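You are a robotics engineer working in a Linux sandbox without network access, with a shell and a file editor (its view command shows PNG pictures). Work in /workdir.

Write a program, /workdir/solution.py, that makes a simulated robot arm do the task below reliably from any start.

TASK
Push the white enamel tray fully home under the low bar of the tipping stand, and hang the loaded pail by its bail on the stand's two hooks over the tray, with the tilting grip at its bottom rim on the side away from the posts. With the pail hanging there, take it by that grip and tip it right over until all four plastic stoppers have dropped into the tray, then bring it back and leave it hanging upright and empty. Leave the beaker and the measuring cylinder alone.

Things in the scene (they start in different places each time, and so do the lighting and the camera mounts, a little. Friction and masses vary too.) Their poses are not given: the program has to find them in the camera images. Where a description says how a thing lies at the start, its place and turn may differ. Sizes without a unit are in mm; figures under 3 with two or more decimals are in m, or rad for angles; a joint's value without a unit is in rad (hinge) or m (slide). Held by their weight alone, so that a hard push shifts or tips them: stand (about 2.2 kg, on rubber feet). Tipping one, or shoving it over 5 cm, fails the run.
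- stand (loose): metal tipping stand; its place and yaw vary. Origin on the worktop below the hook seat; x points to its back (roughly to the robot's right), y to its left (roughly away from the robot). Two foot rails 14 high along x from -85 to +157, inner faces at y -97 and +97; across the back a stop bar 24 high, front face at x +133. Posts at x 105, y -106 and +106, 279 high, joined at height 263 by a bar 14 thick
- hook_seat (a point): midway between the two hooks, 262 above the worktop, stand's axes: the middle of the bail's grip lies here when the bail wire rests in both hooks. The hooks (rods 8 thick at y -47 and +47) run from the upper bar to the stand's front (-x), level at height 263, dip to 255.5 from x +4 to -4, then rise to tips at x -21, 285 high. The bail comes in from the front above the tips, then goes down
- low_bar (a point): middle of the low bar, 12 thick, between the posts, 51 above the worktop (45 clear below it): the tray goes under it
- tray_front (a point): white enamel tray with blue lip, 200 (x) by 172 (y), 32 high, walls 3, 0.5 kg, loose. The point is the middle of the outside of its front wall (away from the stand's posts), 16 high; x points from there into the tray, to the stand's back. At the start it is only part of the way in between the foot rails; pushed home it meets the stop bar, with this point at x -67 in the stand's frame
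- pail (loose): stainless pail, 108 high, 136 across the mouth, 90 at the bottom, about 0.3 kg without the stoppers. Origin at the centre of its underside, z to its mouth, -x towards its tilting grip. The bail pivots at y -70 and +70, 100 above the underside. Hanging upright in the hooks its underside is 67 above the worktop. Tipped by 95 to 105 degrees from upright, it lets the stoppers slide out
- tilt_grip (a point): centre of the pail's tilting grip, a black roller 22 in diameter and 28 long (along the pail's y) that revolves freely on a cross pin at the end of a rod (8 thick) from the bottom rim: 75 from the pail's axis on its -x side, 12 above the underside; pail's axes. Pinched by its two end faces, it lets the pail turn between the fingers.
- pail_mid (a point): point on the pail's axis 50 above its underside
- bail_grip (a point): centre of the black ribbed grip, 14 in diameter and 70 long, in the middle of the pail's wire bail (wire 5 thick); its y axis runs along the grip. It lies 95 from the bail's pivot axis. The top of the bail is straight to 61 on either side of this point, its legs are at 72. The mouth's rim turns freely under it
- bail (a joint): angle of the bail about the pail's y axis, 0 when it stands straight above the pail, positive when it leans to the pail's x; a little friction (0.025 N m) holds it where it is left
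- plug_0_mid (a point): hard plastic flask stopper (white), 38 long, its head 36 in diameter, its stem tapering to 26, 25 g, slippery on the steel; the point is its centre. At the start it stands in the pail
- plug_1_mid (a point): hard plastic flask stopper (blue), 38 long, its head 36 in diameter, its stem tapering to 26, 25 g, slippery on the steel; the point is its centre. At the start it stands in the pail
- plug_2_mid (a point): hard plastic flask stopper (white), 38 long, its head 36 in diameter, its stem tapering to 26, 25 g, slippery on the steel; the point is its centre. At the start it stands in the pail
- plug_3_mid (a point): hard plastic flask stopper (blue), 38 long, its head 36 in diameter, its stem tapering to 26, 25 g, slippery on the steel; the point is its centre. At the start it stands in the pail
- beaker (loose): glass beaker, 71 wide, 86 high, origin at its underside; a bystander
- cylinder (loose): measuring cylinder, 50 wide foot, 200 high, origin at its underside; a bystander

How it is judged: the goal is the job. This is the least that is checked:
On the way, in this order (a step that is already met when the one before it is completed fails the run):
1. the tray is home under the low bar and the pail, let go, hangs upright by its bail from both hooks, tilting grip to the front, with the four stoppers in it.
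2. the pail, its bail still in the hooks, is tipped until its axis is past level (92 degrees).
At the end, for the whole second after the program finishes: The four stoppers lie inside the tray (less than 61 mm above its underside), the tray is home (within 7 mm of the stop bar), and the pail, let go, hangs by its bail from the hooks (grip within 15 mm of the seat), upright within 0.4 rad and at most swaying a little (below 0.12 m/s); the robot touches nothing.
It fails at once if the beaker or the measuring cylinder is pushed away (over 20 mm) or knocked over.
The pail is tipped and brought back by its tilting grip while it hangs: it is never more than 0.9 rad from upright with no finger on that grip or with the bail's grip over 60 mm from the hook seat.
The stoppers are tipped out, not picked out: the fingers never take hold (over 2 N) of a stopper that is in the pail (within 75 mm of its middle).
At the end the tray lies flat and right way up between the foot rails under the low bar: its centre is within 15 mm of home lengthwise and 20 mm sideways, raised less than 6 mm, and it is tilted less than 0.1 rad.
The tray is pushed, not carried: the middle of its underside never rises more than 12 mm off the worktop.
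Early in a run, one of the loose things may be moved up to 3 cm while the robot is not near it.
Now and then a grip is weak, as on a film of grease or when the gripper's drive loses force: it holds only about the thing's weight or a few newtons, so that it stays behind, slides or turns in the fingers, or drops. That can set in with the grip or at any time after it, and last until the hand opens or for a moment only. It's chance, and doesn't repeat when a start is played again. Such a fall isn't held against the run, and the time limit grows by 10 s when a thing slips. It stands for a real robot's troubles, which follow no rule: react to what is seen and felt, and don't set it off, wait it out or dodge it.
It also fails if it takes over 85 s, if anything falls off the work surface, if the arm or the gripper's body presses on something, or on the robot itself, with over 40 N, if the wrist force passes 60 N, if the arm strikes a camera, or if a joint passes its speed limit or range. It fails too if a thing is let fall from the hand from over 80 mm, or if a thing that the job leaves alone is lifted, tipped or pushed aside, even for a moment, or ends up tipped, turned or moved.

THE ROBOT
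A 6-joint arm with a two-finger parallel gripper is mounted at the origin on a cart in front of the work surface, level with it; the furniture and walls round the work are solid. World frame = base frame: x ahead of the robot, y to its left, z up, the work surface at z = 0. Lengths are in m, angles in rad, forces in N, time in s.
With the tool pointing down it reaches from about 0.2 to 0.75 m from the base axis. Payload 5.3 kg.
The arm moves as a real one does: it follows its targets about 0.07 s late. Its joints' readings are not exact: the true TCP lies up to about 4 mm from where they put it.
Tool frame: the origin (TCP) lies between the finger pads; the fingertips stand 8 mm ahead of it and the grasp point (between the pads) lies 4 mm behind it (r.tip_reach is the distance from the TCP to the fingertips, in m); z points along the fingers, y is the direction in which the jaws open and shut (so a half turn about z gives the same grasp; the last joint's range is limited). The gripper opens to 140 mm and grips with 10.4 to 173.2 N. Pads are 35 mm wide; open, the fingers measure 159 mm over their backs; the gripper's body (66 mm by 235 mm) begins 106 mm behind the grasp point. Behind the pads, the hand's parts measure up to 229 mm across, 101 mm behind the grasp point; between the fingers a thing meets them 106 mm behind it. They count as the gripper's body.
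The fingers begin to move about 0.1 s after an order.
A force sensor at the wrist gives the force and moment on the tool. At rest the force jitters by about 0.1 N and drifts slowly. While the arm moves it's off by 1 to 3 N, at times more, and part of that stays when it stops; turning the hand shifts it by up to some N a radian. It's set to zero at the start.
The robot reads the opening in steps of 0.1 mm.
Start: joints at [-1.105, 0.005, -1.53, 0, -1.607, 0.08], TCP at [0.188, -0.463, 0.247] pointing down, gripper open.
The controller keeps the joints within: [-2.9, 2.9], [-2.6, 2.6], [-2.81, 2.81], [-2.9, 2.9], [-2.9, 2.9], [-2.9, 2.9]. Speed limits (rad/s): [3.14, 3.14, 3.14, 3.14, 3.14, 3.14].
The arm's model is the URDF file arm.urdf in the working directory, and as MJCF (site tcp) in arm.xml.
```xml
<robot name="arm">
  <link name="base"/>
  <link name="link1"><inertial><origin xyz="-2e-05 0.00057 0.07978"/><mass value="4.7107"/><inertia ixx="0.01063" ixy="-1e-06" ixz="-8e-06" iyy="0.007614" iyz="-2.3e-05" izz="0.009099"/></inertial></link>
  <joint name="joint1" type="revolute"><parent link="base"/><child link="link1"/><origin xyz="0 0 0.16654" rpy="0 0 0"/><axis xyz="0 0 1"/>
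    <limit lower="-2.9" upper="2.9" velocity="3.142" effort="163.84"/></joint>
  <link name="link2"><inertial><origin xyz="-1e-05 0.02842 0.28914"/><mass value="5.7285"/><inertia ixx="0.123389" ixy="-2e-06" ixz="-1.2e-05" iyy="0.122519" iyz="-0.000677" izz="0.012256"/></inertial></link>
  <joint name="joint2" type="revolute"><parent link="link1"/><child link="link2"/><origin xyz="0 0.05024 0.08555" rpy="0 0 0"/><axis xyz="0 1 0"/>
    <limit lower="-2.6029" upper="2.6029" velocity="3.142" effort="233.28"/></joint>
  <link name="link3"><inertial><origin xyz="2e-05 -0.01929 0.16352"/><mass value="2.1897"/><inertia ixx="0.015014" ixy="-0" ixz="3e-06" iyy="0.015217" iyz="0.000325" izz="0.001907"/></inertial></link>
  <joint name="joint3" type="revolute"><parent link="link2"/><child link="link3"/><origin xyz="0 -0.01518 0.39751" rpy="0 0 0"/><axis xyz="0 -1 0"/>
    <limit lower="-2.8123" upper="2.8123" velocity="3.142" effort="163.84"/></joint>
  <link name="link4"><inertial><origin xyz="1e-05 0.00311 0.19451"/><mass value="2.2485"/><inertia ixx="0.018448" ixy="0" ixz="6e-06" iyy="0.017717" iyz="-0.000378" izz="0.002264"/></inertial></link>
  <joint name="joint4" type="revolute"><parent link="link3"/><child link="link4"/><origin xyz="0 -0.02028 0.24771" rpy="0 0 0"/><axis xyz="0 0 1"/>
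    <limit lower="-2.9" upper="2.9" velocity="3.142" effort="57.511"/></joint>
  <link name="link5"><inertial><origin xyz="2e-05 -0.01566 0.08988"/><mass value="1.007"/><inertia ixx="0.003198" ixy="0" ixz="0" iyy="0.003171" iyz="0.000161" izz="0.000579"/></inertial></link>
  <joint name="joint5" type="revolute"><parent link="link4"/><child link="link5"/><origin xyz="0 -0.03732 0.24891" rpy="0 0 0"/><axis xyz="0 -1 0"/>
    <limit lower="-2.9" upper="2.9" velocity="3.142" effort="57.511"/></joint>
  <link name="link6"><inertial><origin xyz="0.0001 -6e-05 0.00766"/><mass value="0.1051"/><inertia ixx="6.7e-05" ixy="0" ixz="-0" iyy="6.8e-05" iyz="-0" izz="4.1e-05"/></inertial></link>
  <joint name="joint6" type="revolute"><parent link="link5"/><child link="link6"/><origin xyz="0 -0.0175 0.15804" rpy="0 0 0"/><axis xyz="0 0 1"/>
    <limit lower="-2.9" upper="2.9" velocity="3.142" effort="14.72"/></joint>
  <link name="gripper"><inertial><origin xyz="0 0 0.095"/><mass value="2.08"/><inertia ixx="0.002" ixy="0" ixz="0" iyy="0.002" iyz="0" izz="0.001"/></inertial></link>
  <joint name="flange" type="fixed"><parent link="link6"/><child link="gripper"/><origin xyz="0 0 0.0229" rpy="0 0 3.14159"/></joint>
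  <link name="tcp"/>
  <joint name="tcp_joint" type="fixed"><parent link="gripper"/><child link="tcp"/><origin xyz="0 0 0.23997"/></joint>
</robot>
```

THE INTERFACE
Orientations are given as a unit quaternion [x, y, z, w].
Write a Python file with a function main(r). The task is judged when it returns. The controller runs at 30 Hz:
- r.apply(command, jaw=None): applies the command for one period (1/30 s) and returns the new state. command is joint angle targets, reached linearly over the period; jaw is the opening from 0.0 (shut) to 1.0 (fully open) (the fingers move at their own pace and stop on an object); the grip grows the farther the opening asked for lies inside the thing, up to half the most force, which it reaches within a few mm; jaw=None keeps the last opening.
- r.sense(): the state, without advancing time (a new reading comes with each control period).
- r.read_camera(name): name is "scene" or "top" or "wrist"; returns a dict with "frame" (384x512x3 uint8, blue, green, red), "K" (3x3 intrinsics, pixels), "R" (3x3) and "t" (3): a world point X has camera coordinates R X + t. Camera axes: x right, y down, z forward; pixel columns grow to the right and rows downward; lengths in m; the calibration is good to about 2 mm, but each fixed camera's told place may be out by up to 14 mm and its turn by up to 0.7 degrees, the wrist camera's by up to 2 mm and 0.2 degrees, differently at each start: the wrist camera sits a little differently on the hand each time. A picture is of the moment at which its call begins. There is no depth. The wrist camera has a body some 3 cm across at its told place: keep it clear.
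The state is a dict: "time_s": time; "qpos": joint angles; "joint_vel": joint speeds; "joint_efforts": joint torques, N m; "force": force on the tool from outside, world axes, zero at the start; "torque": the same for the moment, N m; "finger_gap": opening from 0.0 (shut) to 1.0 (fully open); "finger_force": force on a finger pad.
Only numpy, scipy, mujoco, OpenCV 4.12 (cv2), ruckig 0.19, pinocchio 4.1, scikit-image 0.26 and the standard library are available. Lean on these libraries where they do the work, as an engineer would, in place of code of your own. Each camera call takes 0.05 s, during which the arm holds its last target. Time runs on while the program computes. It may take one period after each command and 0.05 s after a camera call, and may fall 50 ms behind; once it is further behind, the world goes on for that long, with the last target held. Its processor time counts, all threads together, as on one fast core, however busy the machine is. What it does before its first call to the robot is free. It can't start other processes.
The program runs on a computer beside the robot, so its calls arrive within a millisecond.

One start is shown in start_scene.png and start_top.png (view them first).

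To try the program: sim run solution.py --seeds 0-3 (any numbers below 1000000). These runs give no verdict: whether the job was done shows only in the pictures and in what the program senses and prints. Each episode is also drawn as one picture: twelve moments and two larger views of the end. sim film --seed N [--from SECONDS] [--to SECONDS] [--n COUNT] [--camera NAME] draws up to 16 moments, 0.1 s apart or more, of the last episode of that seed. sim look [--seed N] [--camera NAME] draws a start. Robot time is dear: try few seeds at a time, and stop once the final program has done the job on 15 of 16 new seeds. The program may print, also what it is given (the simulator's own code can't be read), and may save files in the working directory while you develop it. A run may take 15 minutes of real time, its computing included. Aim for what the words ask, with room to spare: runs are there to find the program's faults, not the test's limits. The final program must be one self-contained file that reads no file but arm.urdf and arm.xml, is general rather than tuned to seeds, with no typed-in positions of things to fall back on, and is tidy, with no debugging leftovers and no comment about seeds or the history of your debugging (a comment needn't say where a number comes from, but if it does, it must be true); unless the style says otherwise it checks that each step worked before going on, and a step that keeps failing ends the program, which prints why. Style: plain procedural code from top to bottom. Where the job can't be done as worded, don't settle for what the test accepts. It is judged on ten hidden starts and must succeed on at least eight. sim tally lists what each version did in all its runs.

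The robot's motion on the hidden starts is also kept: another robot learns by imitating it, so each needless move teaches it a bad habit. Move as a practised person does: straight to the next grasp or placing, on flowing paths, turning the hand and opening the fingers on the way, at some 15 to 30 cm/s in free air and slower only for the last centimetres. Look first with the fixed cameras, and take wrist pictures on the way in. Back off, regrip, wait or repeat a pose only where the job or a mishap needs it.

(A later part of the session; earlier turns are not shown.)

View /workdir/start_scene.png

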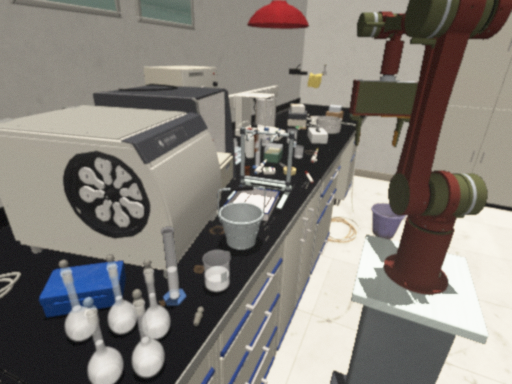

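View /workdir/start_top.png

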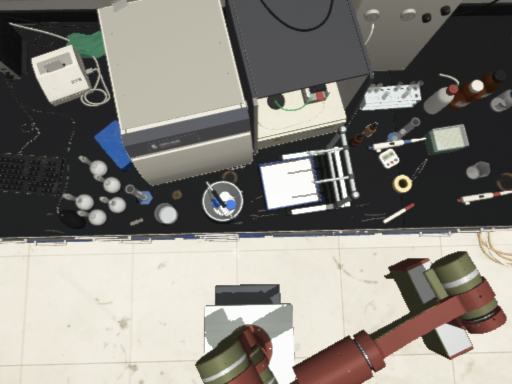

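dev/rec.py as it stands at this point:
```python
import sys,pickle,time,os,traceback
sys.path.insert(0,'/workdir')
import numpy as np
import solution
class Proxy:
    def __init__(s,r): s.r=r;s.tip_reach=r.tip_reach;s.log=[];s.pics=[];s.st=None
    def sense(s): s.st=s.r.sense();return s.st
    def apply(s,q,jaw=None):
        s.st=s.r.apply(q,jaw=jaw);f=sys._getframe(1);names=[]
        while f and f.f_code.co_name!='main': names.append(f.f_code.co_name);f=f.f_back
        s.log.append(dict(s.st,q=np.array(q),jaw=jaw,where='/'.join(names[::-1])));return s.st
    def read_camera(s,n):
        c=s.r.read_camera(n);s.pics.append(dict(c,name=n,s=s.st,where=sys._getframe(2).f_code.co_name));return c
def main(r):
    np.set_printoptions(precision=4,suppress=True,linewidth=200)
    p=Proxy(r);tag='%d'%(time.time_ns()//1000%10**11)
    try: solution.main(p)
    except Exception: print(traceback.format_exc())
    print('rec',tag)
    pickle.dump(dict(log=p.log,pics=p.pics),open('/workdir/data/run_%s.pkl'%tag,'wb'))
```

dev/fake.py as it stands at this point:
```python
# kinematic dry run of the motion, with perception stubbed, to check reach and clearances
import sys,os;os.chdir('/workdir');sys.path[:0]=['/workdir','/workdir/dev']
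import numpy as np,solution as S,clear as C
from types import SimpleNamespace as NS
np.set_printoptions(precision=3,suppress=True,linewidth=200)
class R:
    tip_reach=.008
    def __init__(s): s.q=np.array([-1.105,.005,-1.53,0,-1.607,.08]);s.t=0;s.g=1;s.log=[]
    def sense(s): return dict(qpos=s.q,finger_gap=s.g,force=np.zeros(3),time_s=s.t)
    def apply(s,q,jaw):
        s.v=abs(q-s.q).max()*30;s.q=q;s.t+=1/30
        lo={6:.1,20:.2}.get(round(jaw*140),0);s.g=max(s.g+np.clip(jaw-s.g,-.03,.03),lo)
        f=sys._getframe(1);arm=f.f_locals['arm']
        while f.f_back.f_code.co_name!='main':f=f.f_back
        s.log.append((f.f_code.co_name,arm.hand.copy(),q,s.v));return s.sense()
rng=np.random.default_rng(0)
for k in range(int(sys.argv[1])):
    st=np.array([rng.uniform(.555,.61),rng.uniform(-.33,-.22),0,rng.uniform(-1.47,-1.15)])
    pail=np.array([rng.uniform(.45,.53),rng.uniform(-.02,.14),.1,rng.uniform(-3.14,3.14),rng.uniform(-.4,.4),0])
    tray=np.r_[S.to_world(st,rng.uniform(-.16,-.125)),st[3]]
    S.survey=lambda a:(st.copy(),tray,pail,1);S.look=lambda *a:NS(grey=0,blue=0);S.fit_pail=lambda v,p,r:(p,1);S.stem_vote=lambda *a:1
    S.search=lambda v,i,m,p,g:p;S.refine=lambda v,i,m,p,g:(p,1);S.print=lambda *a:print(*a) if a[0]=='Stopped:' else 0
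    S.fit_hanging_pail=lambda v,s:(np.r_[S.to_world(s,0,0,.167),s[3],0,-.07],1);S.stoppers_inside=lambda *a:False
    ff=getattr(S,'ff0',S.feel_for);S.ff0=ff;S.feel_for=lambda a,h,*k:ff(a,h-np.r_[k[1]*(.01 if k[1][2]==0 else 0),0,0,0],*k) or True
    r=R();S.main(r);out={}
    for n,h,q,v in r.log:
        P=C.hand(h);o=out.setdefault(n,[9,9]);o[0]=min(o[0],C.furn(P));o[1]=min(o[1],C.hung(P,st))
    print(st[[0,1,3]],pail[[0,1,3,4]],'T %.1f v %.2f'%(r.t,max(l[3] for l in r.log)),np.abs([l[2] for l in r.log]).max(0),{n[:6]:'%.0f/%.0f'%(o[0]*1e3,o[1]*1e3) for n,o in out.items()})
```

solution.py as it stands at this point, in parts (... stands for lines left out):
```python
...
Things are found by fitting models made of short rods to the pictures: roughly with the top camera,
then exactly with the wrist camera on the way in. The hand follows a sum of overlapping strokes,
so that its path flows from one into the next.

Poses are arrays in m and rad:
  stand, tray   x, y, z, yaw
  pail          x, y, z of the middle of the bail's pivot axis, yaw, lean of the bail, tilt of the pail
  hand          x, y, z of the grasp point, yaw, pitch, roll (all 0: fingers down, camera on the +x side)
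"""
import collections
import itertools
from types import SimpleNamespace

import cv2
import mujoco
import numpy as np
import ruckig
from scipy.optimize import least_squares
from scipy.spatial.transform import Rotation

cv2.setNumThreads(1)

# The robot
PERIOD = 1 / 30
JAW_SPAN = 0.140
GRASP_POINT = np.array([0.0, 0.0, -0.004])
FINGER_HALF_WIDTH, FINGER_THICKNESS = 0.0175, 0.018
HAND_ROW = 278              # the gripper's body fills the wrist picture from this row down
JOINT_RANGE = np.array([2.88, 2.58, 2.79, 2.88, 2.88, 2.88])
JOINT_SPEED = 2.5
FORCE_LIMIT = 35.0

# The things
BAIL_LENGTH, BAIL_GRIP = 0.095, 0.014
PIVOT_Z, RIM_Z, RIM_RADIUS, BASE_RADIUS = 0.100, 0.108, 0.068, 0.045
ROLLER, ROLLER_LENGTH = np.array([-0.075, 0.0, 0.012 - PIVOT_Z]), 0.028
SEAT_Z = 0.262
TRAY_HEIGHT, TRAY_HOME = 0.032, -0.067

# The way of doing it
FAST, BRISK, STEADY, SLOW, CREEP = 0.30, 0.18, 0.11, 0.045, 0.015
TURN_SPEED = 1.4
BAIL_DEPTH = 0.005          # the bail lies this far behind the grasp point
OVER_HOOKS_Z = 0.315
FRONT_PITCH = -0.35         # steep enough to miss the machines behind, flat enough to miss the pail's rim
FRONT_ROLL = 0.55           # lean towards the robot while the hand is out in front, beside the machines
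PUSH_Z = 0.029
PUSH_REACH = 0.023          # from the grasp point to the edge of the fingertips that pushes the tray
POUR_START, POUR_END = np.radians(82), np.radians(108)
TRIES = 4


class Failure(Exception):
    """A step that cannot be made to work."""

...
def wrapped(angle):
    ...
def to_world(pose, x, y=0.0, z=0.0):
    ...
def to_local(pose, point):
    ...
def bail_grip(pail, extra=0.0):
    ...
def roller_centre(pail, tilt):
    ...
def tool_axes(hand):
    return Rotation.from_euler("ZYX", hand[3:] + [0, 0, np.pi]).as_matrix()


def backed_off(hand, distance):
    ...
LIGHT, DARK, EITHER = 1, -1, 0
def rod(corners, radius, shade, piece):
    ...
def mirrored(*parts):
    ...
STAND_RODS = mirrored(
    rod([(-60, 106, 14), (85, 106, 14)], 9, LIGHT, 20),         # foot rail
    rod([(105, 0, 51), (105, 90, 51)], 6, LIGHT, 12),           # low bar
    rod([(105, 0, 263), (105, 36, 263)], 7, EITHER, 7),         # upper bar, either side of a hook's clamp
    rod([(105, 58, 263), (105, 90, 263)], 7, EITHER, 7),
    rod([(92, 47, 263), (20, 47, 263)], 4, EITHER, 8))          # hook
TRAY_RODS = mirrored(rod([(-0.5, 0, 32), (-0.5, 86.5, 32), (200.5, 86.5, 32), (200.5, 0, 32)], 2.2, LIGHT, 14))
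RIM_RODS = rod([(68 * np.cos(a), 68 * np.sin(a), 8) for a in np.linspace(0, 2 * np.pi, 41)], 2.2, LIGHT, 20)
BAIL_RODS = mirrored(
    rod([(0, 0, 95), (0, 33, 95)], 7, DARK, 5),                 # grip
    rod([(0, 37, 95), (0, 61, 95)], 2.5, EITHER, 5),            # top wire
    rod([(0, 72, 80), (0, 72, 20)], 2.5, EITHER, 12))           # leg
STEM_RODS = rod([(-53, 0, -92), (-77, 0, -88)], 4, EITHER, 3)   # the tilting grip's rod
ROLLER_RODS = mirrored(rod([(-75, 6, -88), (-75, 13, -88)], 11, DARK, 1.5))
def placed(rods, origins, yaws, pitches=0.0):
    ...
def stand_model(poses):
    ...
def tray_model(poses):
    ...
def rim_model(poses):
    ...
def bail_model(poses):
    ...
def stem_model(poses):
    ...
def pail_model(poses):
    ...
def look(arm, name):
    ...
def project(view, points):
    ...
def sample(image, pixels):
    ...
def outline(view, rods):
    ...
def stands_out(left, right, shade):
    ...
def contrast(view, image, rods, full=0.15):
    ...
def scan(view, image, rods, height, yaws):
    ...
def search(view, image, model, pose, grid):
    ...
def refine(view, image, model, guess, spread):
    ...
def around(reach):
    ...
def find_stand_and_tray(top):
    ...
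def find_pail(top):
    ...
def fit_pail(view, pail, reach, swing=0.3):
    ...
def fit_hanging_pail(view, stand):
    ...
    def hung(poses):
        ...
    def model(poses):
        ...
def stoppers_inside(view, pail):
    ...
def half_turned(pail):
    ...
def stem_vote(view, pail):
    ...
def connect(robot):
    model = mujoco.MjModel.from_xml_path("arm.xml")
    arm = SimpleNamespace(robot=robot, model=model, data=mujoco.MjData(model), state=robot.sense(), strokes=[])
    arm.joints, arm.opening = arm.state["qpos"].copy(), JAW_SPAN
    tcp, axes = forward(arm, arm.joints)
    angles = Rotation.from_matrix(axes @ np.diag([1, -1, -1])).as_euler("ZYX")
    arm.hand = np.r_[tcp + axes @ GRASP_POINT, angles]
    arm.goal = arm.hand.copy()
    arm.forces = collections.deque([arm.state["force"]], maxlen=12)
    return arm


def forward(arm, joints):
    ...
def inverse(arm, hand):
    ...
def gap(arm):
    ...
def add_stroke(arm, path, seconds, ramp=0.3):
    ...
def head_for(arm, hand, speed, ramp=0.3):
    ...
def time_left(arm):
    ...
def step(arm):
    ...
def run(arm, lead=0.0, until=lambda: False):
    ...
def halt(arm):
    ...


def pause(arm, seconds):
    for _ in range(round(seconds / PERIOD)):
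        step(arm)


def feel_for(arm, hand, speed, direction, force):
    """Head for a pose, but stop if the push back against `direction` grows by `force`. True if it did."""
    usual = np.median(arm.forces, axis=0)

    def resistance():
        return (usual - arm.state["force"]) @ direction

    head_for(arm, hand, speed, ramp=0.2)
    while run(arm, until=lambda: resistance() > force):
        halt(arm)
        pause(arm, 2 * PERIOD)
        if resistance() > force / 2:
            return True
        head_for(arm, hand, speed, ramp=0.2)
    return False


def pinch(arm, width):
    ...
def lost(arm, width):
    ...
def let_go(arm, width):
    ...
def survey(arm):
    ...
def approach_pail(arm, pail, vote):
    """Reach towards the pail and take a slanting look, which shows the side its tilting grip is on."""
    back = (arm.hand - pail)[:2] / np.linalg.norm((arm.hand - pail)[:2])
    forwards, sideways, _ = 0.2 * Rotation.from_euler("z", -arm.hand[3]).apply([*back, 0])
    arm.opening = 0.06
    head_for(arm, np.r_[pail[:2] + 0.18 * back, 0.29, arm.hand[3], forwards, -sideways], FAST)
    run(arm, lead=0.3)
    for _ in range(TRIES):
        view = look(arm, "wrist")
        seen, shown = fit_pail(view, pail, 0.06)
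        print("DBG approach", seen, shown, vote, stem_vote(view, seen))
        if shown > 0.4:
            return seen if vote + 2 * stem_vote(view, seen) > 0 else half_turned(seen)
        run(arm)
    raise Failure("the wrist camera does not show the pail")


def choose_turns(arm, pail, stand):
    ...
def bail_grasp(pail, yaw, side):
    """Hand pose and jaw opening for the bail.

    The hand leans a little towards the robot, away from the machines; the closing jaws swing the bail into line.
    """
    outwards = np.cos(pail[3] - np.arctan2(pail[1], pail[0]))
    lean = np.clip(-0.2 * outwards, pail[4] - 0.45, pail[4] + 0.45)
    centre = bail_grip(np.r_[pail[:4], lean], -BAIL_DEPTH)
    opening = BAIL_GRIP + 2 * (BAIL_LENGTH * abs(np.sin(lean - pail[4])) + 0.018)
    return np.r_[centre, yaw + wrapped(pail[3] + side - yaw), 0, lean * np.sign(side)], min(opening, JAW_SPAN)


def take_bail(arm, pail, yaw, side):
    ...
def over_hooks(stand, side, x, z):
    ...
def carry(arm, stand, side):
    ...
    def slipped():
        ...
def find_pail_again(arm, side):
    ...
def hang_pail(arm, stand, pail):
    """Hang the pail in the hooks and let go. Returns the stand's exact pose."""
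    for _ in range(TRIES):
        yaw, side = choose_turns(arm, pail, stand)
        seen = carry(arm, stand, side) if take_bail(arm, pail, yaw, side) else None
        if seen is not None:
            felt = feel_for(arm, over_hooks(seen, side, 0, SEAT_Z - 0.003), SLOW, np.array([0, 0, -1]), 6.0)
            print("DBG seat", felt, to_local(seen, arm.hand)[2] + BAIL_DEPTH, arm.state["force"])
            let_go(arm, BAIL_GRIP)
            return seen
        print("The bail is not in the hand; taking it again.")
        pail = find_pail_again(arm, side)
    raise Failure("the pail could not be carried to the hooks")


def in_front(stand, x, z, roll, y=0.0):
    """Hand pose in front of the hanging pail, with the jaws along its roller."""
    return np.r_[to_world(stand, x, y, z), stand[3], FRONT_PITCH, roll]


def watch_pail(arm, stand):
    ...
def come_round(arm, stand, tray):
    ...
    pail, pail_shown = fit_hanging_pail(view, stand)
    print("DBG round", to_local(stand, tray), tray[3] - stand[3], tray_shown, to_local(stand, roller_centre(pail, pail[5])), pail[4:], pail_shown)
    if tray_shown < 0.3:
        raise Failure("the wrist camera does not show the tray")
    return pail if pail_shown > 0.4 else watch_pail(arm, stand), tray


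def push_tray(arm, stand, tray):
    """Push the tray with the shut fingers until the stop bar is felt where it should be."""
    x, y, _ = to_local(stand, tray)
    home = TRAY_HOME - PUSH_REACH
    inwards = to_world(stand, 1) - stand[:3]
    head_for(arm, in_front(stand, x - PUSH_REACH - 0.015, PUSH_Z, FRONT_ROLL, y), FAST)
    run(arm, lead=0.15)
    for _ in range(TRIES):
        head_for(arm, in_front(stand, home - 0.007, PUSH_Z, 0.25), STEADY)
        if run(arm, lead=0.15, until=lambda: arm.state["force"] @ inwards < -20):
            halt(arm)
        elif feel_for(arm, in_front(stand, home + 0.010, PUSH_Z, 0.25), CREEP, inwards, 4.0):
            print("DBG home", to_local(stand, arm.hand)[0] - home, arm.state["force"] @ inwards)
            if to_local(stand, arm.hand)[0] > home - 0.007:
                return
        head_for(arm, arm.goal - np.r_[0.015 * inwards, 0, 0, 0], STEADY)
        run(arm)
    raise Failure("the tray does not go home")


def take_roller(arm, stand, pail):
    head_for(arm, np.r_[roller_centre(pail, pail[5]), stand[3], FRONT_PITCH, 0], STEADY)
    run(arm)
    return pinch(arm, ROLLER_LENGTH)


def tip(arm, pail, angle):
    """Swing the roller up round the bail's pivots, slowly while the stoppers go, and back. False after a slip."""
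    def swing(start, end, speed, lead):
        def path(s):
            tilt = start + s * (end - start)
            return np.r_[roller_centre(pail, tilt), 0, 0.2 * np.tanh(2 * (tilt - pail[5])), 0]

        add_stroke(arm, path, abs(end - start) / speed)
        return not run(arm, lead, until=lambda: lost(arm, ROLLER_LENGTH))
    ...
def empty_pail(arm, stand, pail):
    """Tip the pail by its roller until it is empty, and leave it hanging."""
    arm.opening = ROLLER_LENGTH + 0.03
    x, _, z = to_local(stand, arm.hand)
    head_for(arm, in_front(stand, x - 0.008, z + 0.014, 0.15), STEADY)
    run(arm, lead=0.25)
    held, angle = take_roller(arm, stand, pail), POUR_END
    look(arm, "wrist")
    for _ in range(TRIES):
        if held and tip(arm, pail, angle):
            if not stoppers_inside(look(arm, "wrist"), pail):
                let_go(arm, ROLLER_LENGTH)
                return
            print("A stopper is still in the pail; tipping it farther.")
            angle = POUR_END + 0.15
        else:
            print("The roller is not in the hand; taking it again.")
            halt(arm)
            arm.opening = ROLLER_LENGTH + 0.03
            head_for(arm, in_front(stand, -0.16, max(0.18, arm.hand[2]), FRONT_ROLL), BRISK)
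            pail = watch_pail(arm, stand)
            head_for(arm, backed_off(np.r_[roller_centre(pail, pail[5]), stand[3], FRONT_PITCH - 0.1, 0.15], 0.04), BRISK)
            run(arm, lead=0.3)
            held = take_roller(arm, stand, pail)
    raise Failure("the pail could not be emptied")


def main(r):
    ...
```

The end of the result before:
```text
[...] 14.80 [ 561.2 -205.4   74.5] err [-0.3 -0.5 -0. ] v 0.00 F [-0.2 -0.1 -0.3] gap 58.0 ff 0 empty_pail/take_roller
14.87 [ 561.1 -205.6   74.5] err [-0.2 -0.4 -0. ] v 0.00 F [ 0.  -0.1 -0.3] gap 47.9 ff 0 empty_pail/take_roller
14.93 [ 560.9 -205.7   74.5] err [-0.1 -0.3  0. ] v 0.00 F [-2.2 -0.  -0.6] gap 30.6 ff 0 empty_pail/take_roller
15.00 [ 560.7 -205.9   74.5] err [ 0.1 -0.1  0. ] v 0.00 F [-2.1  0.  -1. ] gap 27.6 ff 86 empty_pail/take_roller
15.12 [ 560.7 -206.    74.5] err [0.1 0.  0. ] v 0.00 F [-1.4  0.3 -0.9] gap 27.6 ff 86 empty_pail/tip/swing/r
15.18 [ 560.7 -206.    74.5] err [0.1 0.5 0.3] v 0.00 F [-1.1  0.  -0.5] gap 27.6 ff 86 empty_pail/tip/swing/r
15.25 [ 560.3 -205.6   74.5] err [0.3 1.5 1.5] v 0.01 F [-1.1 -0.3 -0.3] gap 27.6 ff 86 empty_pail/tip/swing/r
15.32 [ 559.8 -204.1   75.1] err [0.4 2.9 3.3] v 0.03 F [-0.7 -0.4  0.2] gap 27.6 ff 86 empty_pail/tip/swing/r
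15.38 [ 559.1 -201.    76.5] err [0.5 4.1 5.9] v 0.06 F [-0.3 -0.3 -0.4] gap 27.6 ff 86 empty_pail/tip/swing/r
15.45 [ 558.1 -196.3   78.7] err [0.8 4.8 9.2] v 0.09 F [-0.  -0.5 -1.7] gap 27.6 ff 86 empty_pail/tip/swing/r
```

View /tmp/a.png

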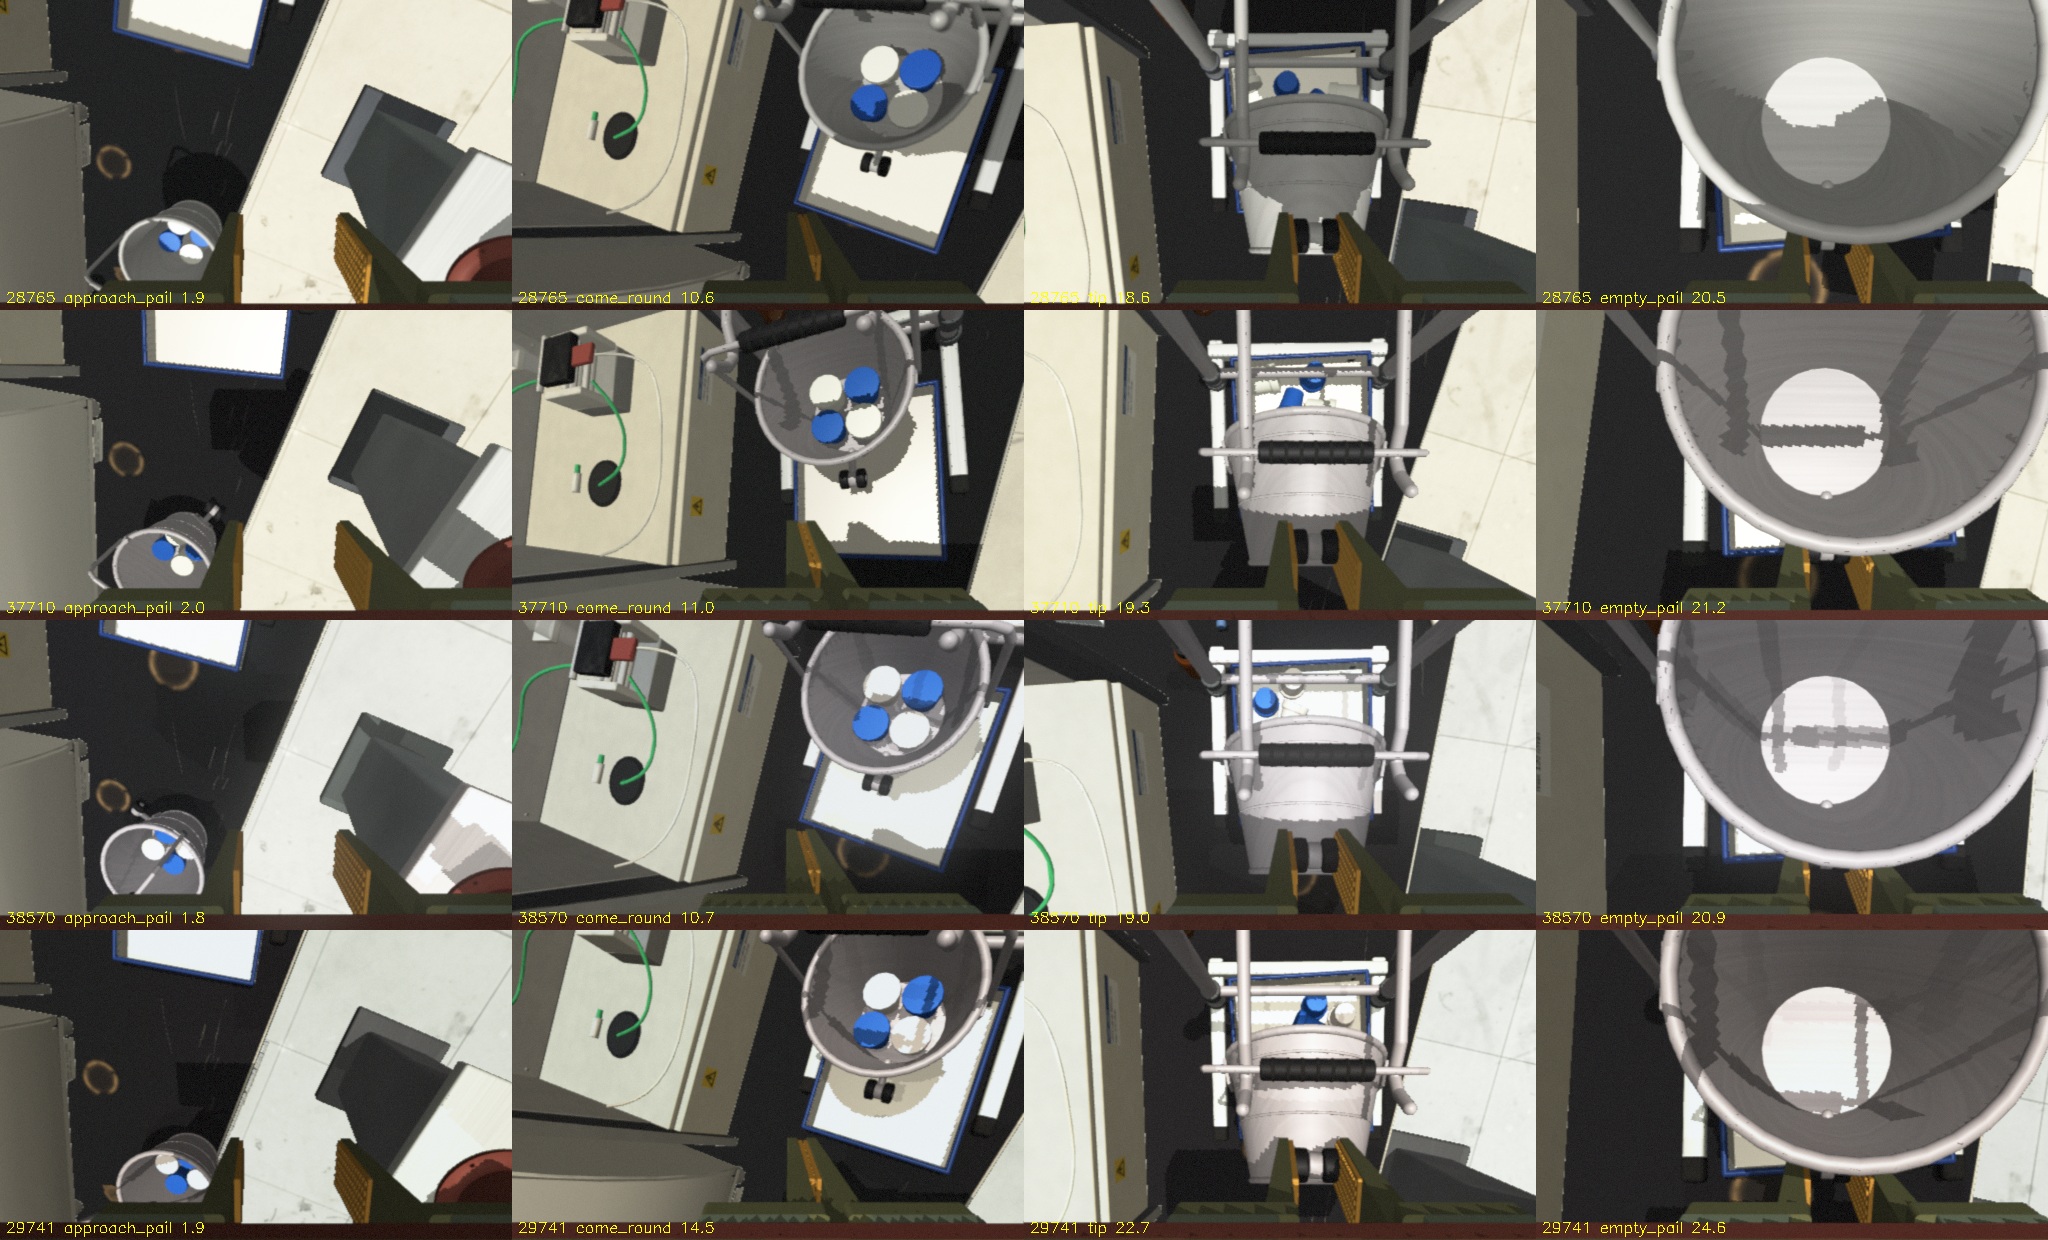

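```bash
cd /workdir; python3 - <<'E'
s=open('solution.py').read()
def rep(a,b,n=1):
    global s
    assert s.count(a)==n,(a,s.count(a));s=s.replace(a,b)
rep('''    return Rotation.from_euler("ZYX", hand[3:] + [0, 0, np.pi]).as_matrix()''','''    return Rotation.from_euler("ZXY", hand[3:]).as_matrix() @ FINGERS_DOWN''')
rep('''axes @ np.diag([1, -1, -1])).as_euler("ZYX")''','''axes @ FINGERS_DOWN).as_euler("ZXY")''')
rep('''GRASP_POINT = np''','''FINGERS_DOWN = np.diag([1.0, -1.0, -1.0])
GRASP_POINT = np''')
rep('yaw, pitch, roll (all 0','yaw, roll, pitch (all 0')
rep('''yaw), 0, lean * np.sign(side)]''','''yaw), lean * np.sign(side), 0]''')
rep('stand[3], FRONT_PITCH, roll]','stand[3], roll, FRONT_PITCH]')
rep('stand[3], FRONT_PITCH, 0]','stand[3], 0, FRONT_PITCH]')
rep('stand[3], FRONT_PITCH - 0.1, 0.15]','stand[3], 0.15, FRONT_PITCH]')
rep('0, 0.2 * np.tanh(2 * (tilt - pail[5])), 0]','0, 0, 0.2 * np.tanh(2 * (tilt - pail[5]))]')
rep('''    forwards, sideways, _ = 0.2 * Rot''','''    forwards, sideways, _ = 0.3 * Rot''')
rep('''0.18 * back, 0.29, arm.hand[3], forwards, -sideways], FAST)
    run(arm, lead=0.3)''','''0.15 * back, 0.28, arm.hand[3], -sideways, forwards], FAST)
    run(arm, lead=0.3)''')
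rep('''        seen, shown = fit_pail(view, pail, 0.06)
''','''        seen = search(view, view.grey, pail_model, pail, around(0.06))
        seen, shown = refine(view, view.grey, pail_model, seen, [0.01, 0.01, 0.002, 0.02, 0.02, 0])
''')
rep('''def feel_for(arm, hand, speed, direction, force):''','''def feel_for(arm, hand, speed, direction, force, lead=0.0):''')
rep('while run(arm, until=lambda: resistance() > force):','while run(arm, lead, until=lambda: resistance() > force):')
rep('''            felt = feel_for(arm, over_hooks(seen, side, 0, SEAT_Z - 0.003), SLOW, np.array([0, 0, -1]), 6.0)
''','''            felt = feel_for(arm, over_hooks(seen, side, 0, SEAT_Z + 0.008), SLOW, DOWN, 7.0, lead=0.2)
            if not felt:
                felt = feel_for(arm, over_hooks(seen, side, 0, SEAT_Z - 0.004), CREEP, DOWN, 3.5)
''')
rep('STEADY, SLOW, CREEP = 0.30, 0.18, 0.11, 0.045, 0.015','STEADY, SLOW, CREEP = 0.30, 0.18, 0.11, 0.06, 0.018')
rep('''FORCE_LIMIT = 35.0
''','''FORCE_LIMIT = 35.0
DOWN = np.array([0.0, 0.0, -1.0])
''')
rep('np.radians(108)','np.radians(112)')
rep('POUR_END + 0.15','POUR_END + 0.1')
a=s.index('def push_tray');b=s.index('def take_roller')
s=s[:a]+'''def push_tray(arm, stand, tray):
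    """Push the tray until the stop bar is felt where it should be.

    The fingers start shut, as the hand still leans; as it straightens they spread and keep the tray square.
    """
    x, y, _ = to_local(stand, tray)
    home = TRAY_HOME - PUSH_REACH
    inwards = to_world(stand, 1) - stand[:3]

    def jammed():
        return arm.state["force"] @ inwards < -20

    head_for(arm, in_front(stand, x - PUSH_REACH - 0.015, PUSH_Z, FRONT_ROLL, y), FAST)
    run(arm, lead=0.15)
    for _ in range(TRIES):
        head_for(arm, in_front(stand, home - 0.007, PUSH_Z, 0.08), STEADY)
        run(arm, until=lambda: jammed() or arm.hand[4] < 0.3)
        arm.opening = ROLLER_OPENING
        if run(arm, lead=0.15, until=jammed):
            halt(arm)
        elif feel_for(arm, in_front(stand, home + 0.012, PUSH_Z, 0.08), CREEP, inwards, 4.0):
            print("DBG home", to_local(stand, arm.hand)[0] - home, arm.state["force"] @ inwards)
            if to_local(stand, arm.hand)[0] > home - 0.007:
                return
        head_for(arm, arm.goal - np.r_[0.015 * inwards, 0, 0, 0], STEADY)
        run(arm)
    raise Failure("the tray does not go home")


'''+s[b:]
rep('''    arm.opening = ROLLER_LENGTH + 0.03
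    x, _, z = to_local(stand, arm.hand)
    head_for(arm, in_front(stand, x - 0.008, z + 0.014, 0.15), STEADY)
    run(arm, lead=0.25)''','''    x, _, z = to_local(stand, arm.hand)
    head_for(arm, in_front(stand, x - 0.006, z + 0.012, 0.04), STEADY)
    run(arm, lead=0.3)''')
rep('arm.opening = ROLLER_LENGTH + 0.03','arm.opening = ROLLER_OPENING')
rep('PUSH_Z = 0.029\n','ROLLER_OPENING = 0.060\nPUSH_Z = 0.028\n')
open('solution.py','w').write(s)
c=open('dev/clear.py').read().replace("'ZYX'","'ZXY'");open('dev/clear.py','w').write(c)
c=open('dev/fake.py').read().replace("lambda a,h,*k:ff(a,h-np.r_[k[1]*(.01 if k[1][2]==0 else 0),0,0,0],*k) or True","lambda a,h,*k,**w:ff(a,h-np.r_[k[1]*(.01 if k[1][2]==0 else 0),0,0,0],*k,**w) or not w")
c=c.replace("    pail=np.array","    if k<3: st=np.array([[.615,-.235,0,-1.47],[.61,-.215,0,-1.33],[.565,-.2,0,-1.43]][k])\n    pail=np.array")
open('dev/fake.py','w').write(c)
E
python3 dev/fake.py 8
cat > dev/rec_short.py <<'E'
import sys;sys.path.insert(0,'/workdir/dev')
import rec,numpy as np
rec.solution.POUR_END=np.radians(95)
main=rec.main
E
sim run dev/rec_short.py --seeds 6-8
```

```text
[ 0.615 -0.235 -1.47 ] [0.451 0.11  2.592 0.085] T 21.9 v 2.50 [1.105 0.454 2.329 0.881 1.809 2.595] {'approa': '178/167', 'hang_p': '16/70', 'come_r': '13/65', 'push_t': '-11/31', 'empty_': '-1/8', 'run': '-5/10'}
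[ 0.61  -0.215 -1.33 ] [ 0.45   0.117 -2.929  0.184] T 21.4 v 2.49 [1.105 0.418 2.44  0.829 1.796 2.344] {'approa': '175/160', 'hang_p': '45/70', 'come_r': '44/65', 'push_t': '-10/31', 'empty_': '-16/8', 'run': '-15/10'}
[ 0.565 -0.2   -1.43 ] [ 0.484 -0.015 -2.36   0.136] T 20.4 v 2.43 [1.105 0.453 2.462 0.867 1.758 2.52 ] {'approa': '215/115', 'hang_p': '68/70', 'come_r': '63/65', 'push_t': '9/31', 'empty_': '-0/8', 'run': '-1/10'}
[ 0.589 -0.288 -1.151] [0.528 0.09  0.945 0.151] T 21.9 v 1.52 [1.105 0.543 2.514 0.365 1.805 2.409] {'approa': '128/142', 'hang_p': '10/70', 'come_r': '103/70', 'push_t': '73/31', 'empty_': '65/8', 'run': '61/10'}
[ 0.562 -0.251 -1.302] [0.475 0.058 2.446 0.347] T 22.5 v 2.50 [1.105 0.569 2.569 0.673 1.769 2.613] {'approa': '182/124', 'hang_p': '46/70', 'come_r': '104/65', 'push_t': '51/31', 'empty_': '40/8', 'run': '38/10'}
[ 0.586 -0.295 -1.28 ] [ 0.477  0.043  2.451 -0.218] T 22.5 v 2.49 [1.105 0.492 2.493 0.476 1.806 2.579] {'approa': '192/150', 'hang_p': '47/70', 'come_r': '99/65', 'push_t': '61/31', 'empty_': '58/8', 'run': '59/10'}
[ 0.56  -0.238 -1.218] [ 0.469  0.12  -2.772 -0.131] T 21.9 v 2.48 [1.105 0.638 2.62  0.555 1.764 1.899] {'approa': '160/126', 'hang_p': '66/70', 'come_r': '111/65', 'push_t': '59/31', 'empty_': '52/8', 'run': '52/10'}
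[ 0.58  -0.242 -1.396] [ 0.454  0.045 -1.893 -0.327] T 21.6 v 2.49 [1.105 0.446 2.469 0.819 1.779 2.336] {'approa': '208/137', 'hang_p': '90/70', 'come_r': '65/65', 'push_t': '16/31', 'empty_': '10/8', 'run': '13/10'}
seed 6: ran (22.26 s, 0.24 s of it while the program computed)
  peaks (forces smoothed over 0.04 s; joint_speed as a share of its limit): {'wrist_N': 14.24, 'joint_speed': 0.77}
  printed:
    DBG approach [ 0.5275  0.0065  0.1028 -1.329   0.3781  0.    ] 0.8269965730864426 0.85538054 1.8988814
    DBG take [ 0.5249  0.0042  0.1023 -1.3331  0.3818  0.    ] 0.8625595505173141
    DBG stand [ 0.5877 -0.2305  0.0014 -1.3367] [-0.0046 -0.0016  0.0014 -0.0072] 0.89916295
    DBG seat True 0.26130000000000003 [-3.4078  0.6639  4.6363]
    DBG round [-0.1251  0.0049  0.    ] -0.010208550120304416 0.6277836070341223 [-0.0689  0.0027  0.0764] [-0.0177 -0.0495] 0.798587
    DBG home 0.005299999999999999 -12.128186661847586
    Done: the tray is home and the pail hangs empty.
    rec 19867116841
seed 7: ran (22.51 s, 0.12 s of it while the program computed)
  peaks (forces smoothed over 0.04 s; joint_speed as a share of its limit): {'wrist_N': 14.55, 'joint_speed': 0.76}
  printed:
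    DBG approach [ 0.4988  0.1199  0.1002  0.7583 -0.0196  0.    ] 0.7068178277266653 -1.7287068 -2.3387876
    DBG take [ 0.4973  0.1167  0.103  -2.6595 -0.1075 -0.    ] 0.7307040603072555
    DBG stand [ 0.5748 -0.253   0.0029 -1.3796] [-0.0059 -0.0027  0.0029  0.0019] 0.8888888888888888
    DBG seat True 0.26130000000000003 [-2.592   0.6253  3.1797]
    DBG round [-0.1464  0.0059  0.    ] 0.01843537901113823 0.630836730307721 [-0.0676  0.0042  0.0712] [ 0.0234 -0.1051] 0.68421054
    DBG home 0.0070999999999999674 -12.909736999485222
    Done: the tray is home and the pail hangs empty.
    rec 19867612462
seed 8: ran (22.34 s, 0.12 s of it while the program computed)
  peaks (forces smoothed over 0.04 s; joint_speed as a share of its limit): {'wrist_N': 17.3, 'joint_speed': 0.76}
  printed:
    DBG approach [ 0.4607  0.1043  0.1012 -1.5785 -0.0353  0.    ] 0.8108108 0.8990631 2.440076
    DBG take [ 0.4571  0.1013  0.1019 -1.5901 -0.0323  0.    ] 0.735551997593471
    DBG stand [ 0.5863 -0.2311  0.0021 -1.214 ] [-0.004  -0.0021  0.0021 -0.0001] 0.8730336
    DBG seat True 0.2601055555555556 [1.4691 1.6019 2.5889]
    DBG round [-0.1294  0.0035  0.    ] -0.012785781351822179 0.6125139898183395 [-0.0702  0.0036  0.0756] [-0.0117 -0.0406] 0.8107369
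    DBG home 0.00649999999999995 -16.135597576518304
    Done: the tray is home and the pail hangs empty.
    rec 19867395627
seed 6 drawn, picture: /workdir/pics/film_33_6.png
seed 7 drawn, picture: /workdir/pics/film_33_7.png
seed 8 drawn, picture: /workdir/pics/film_33_8.png
3 run
```

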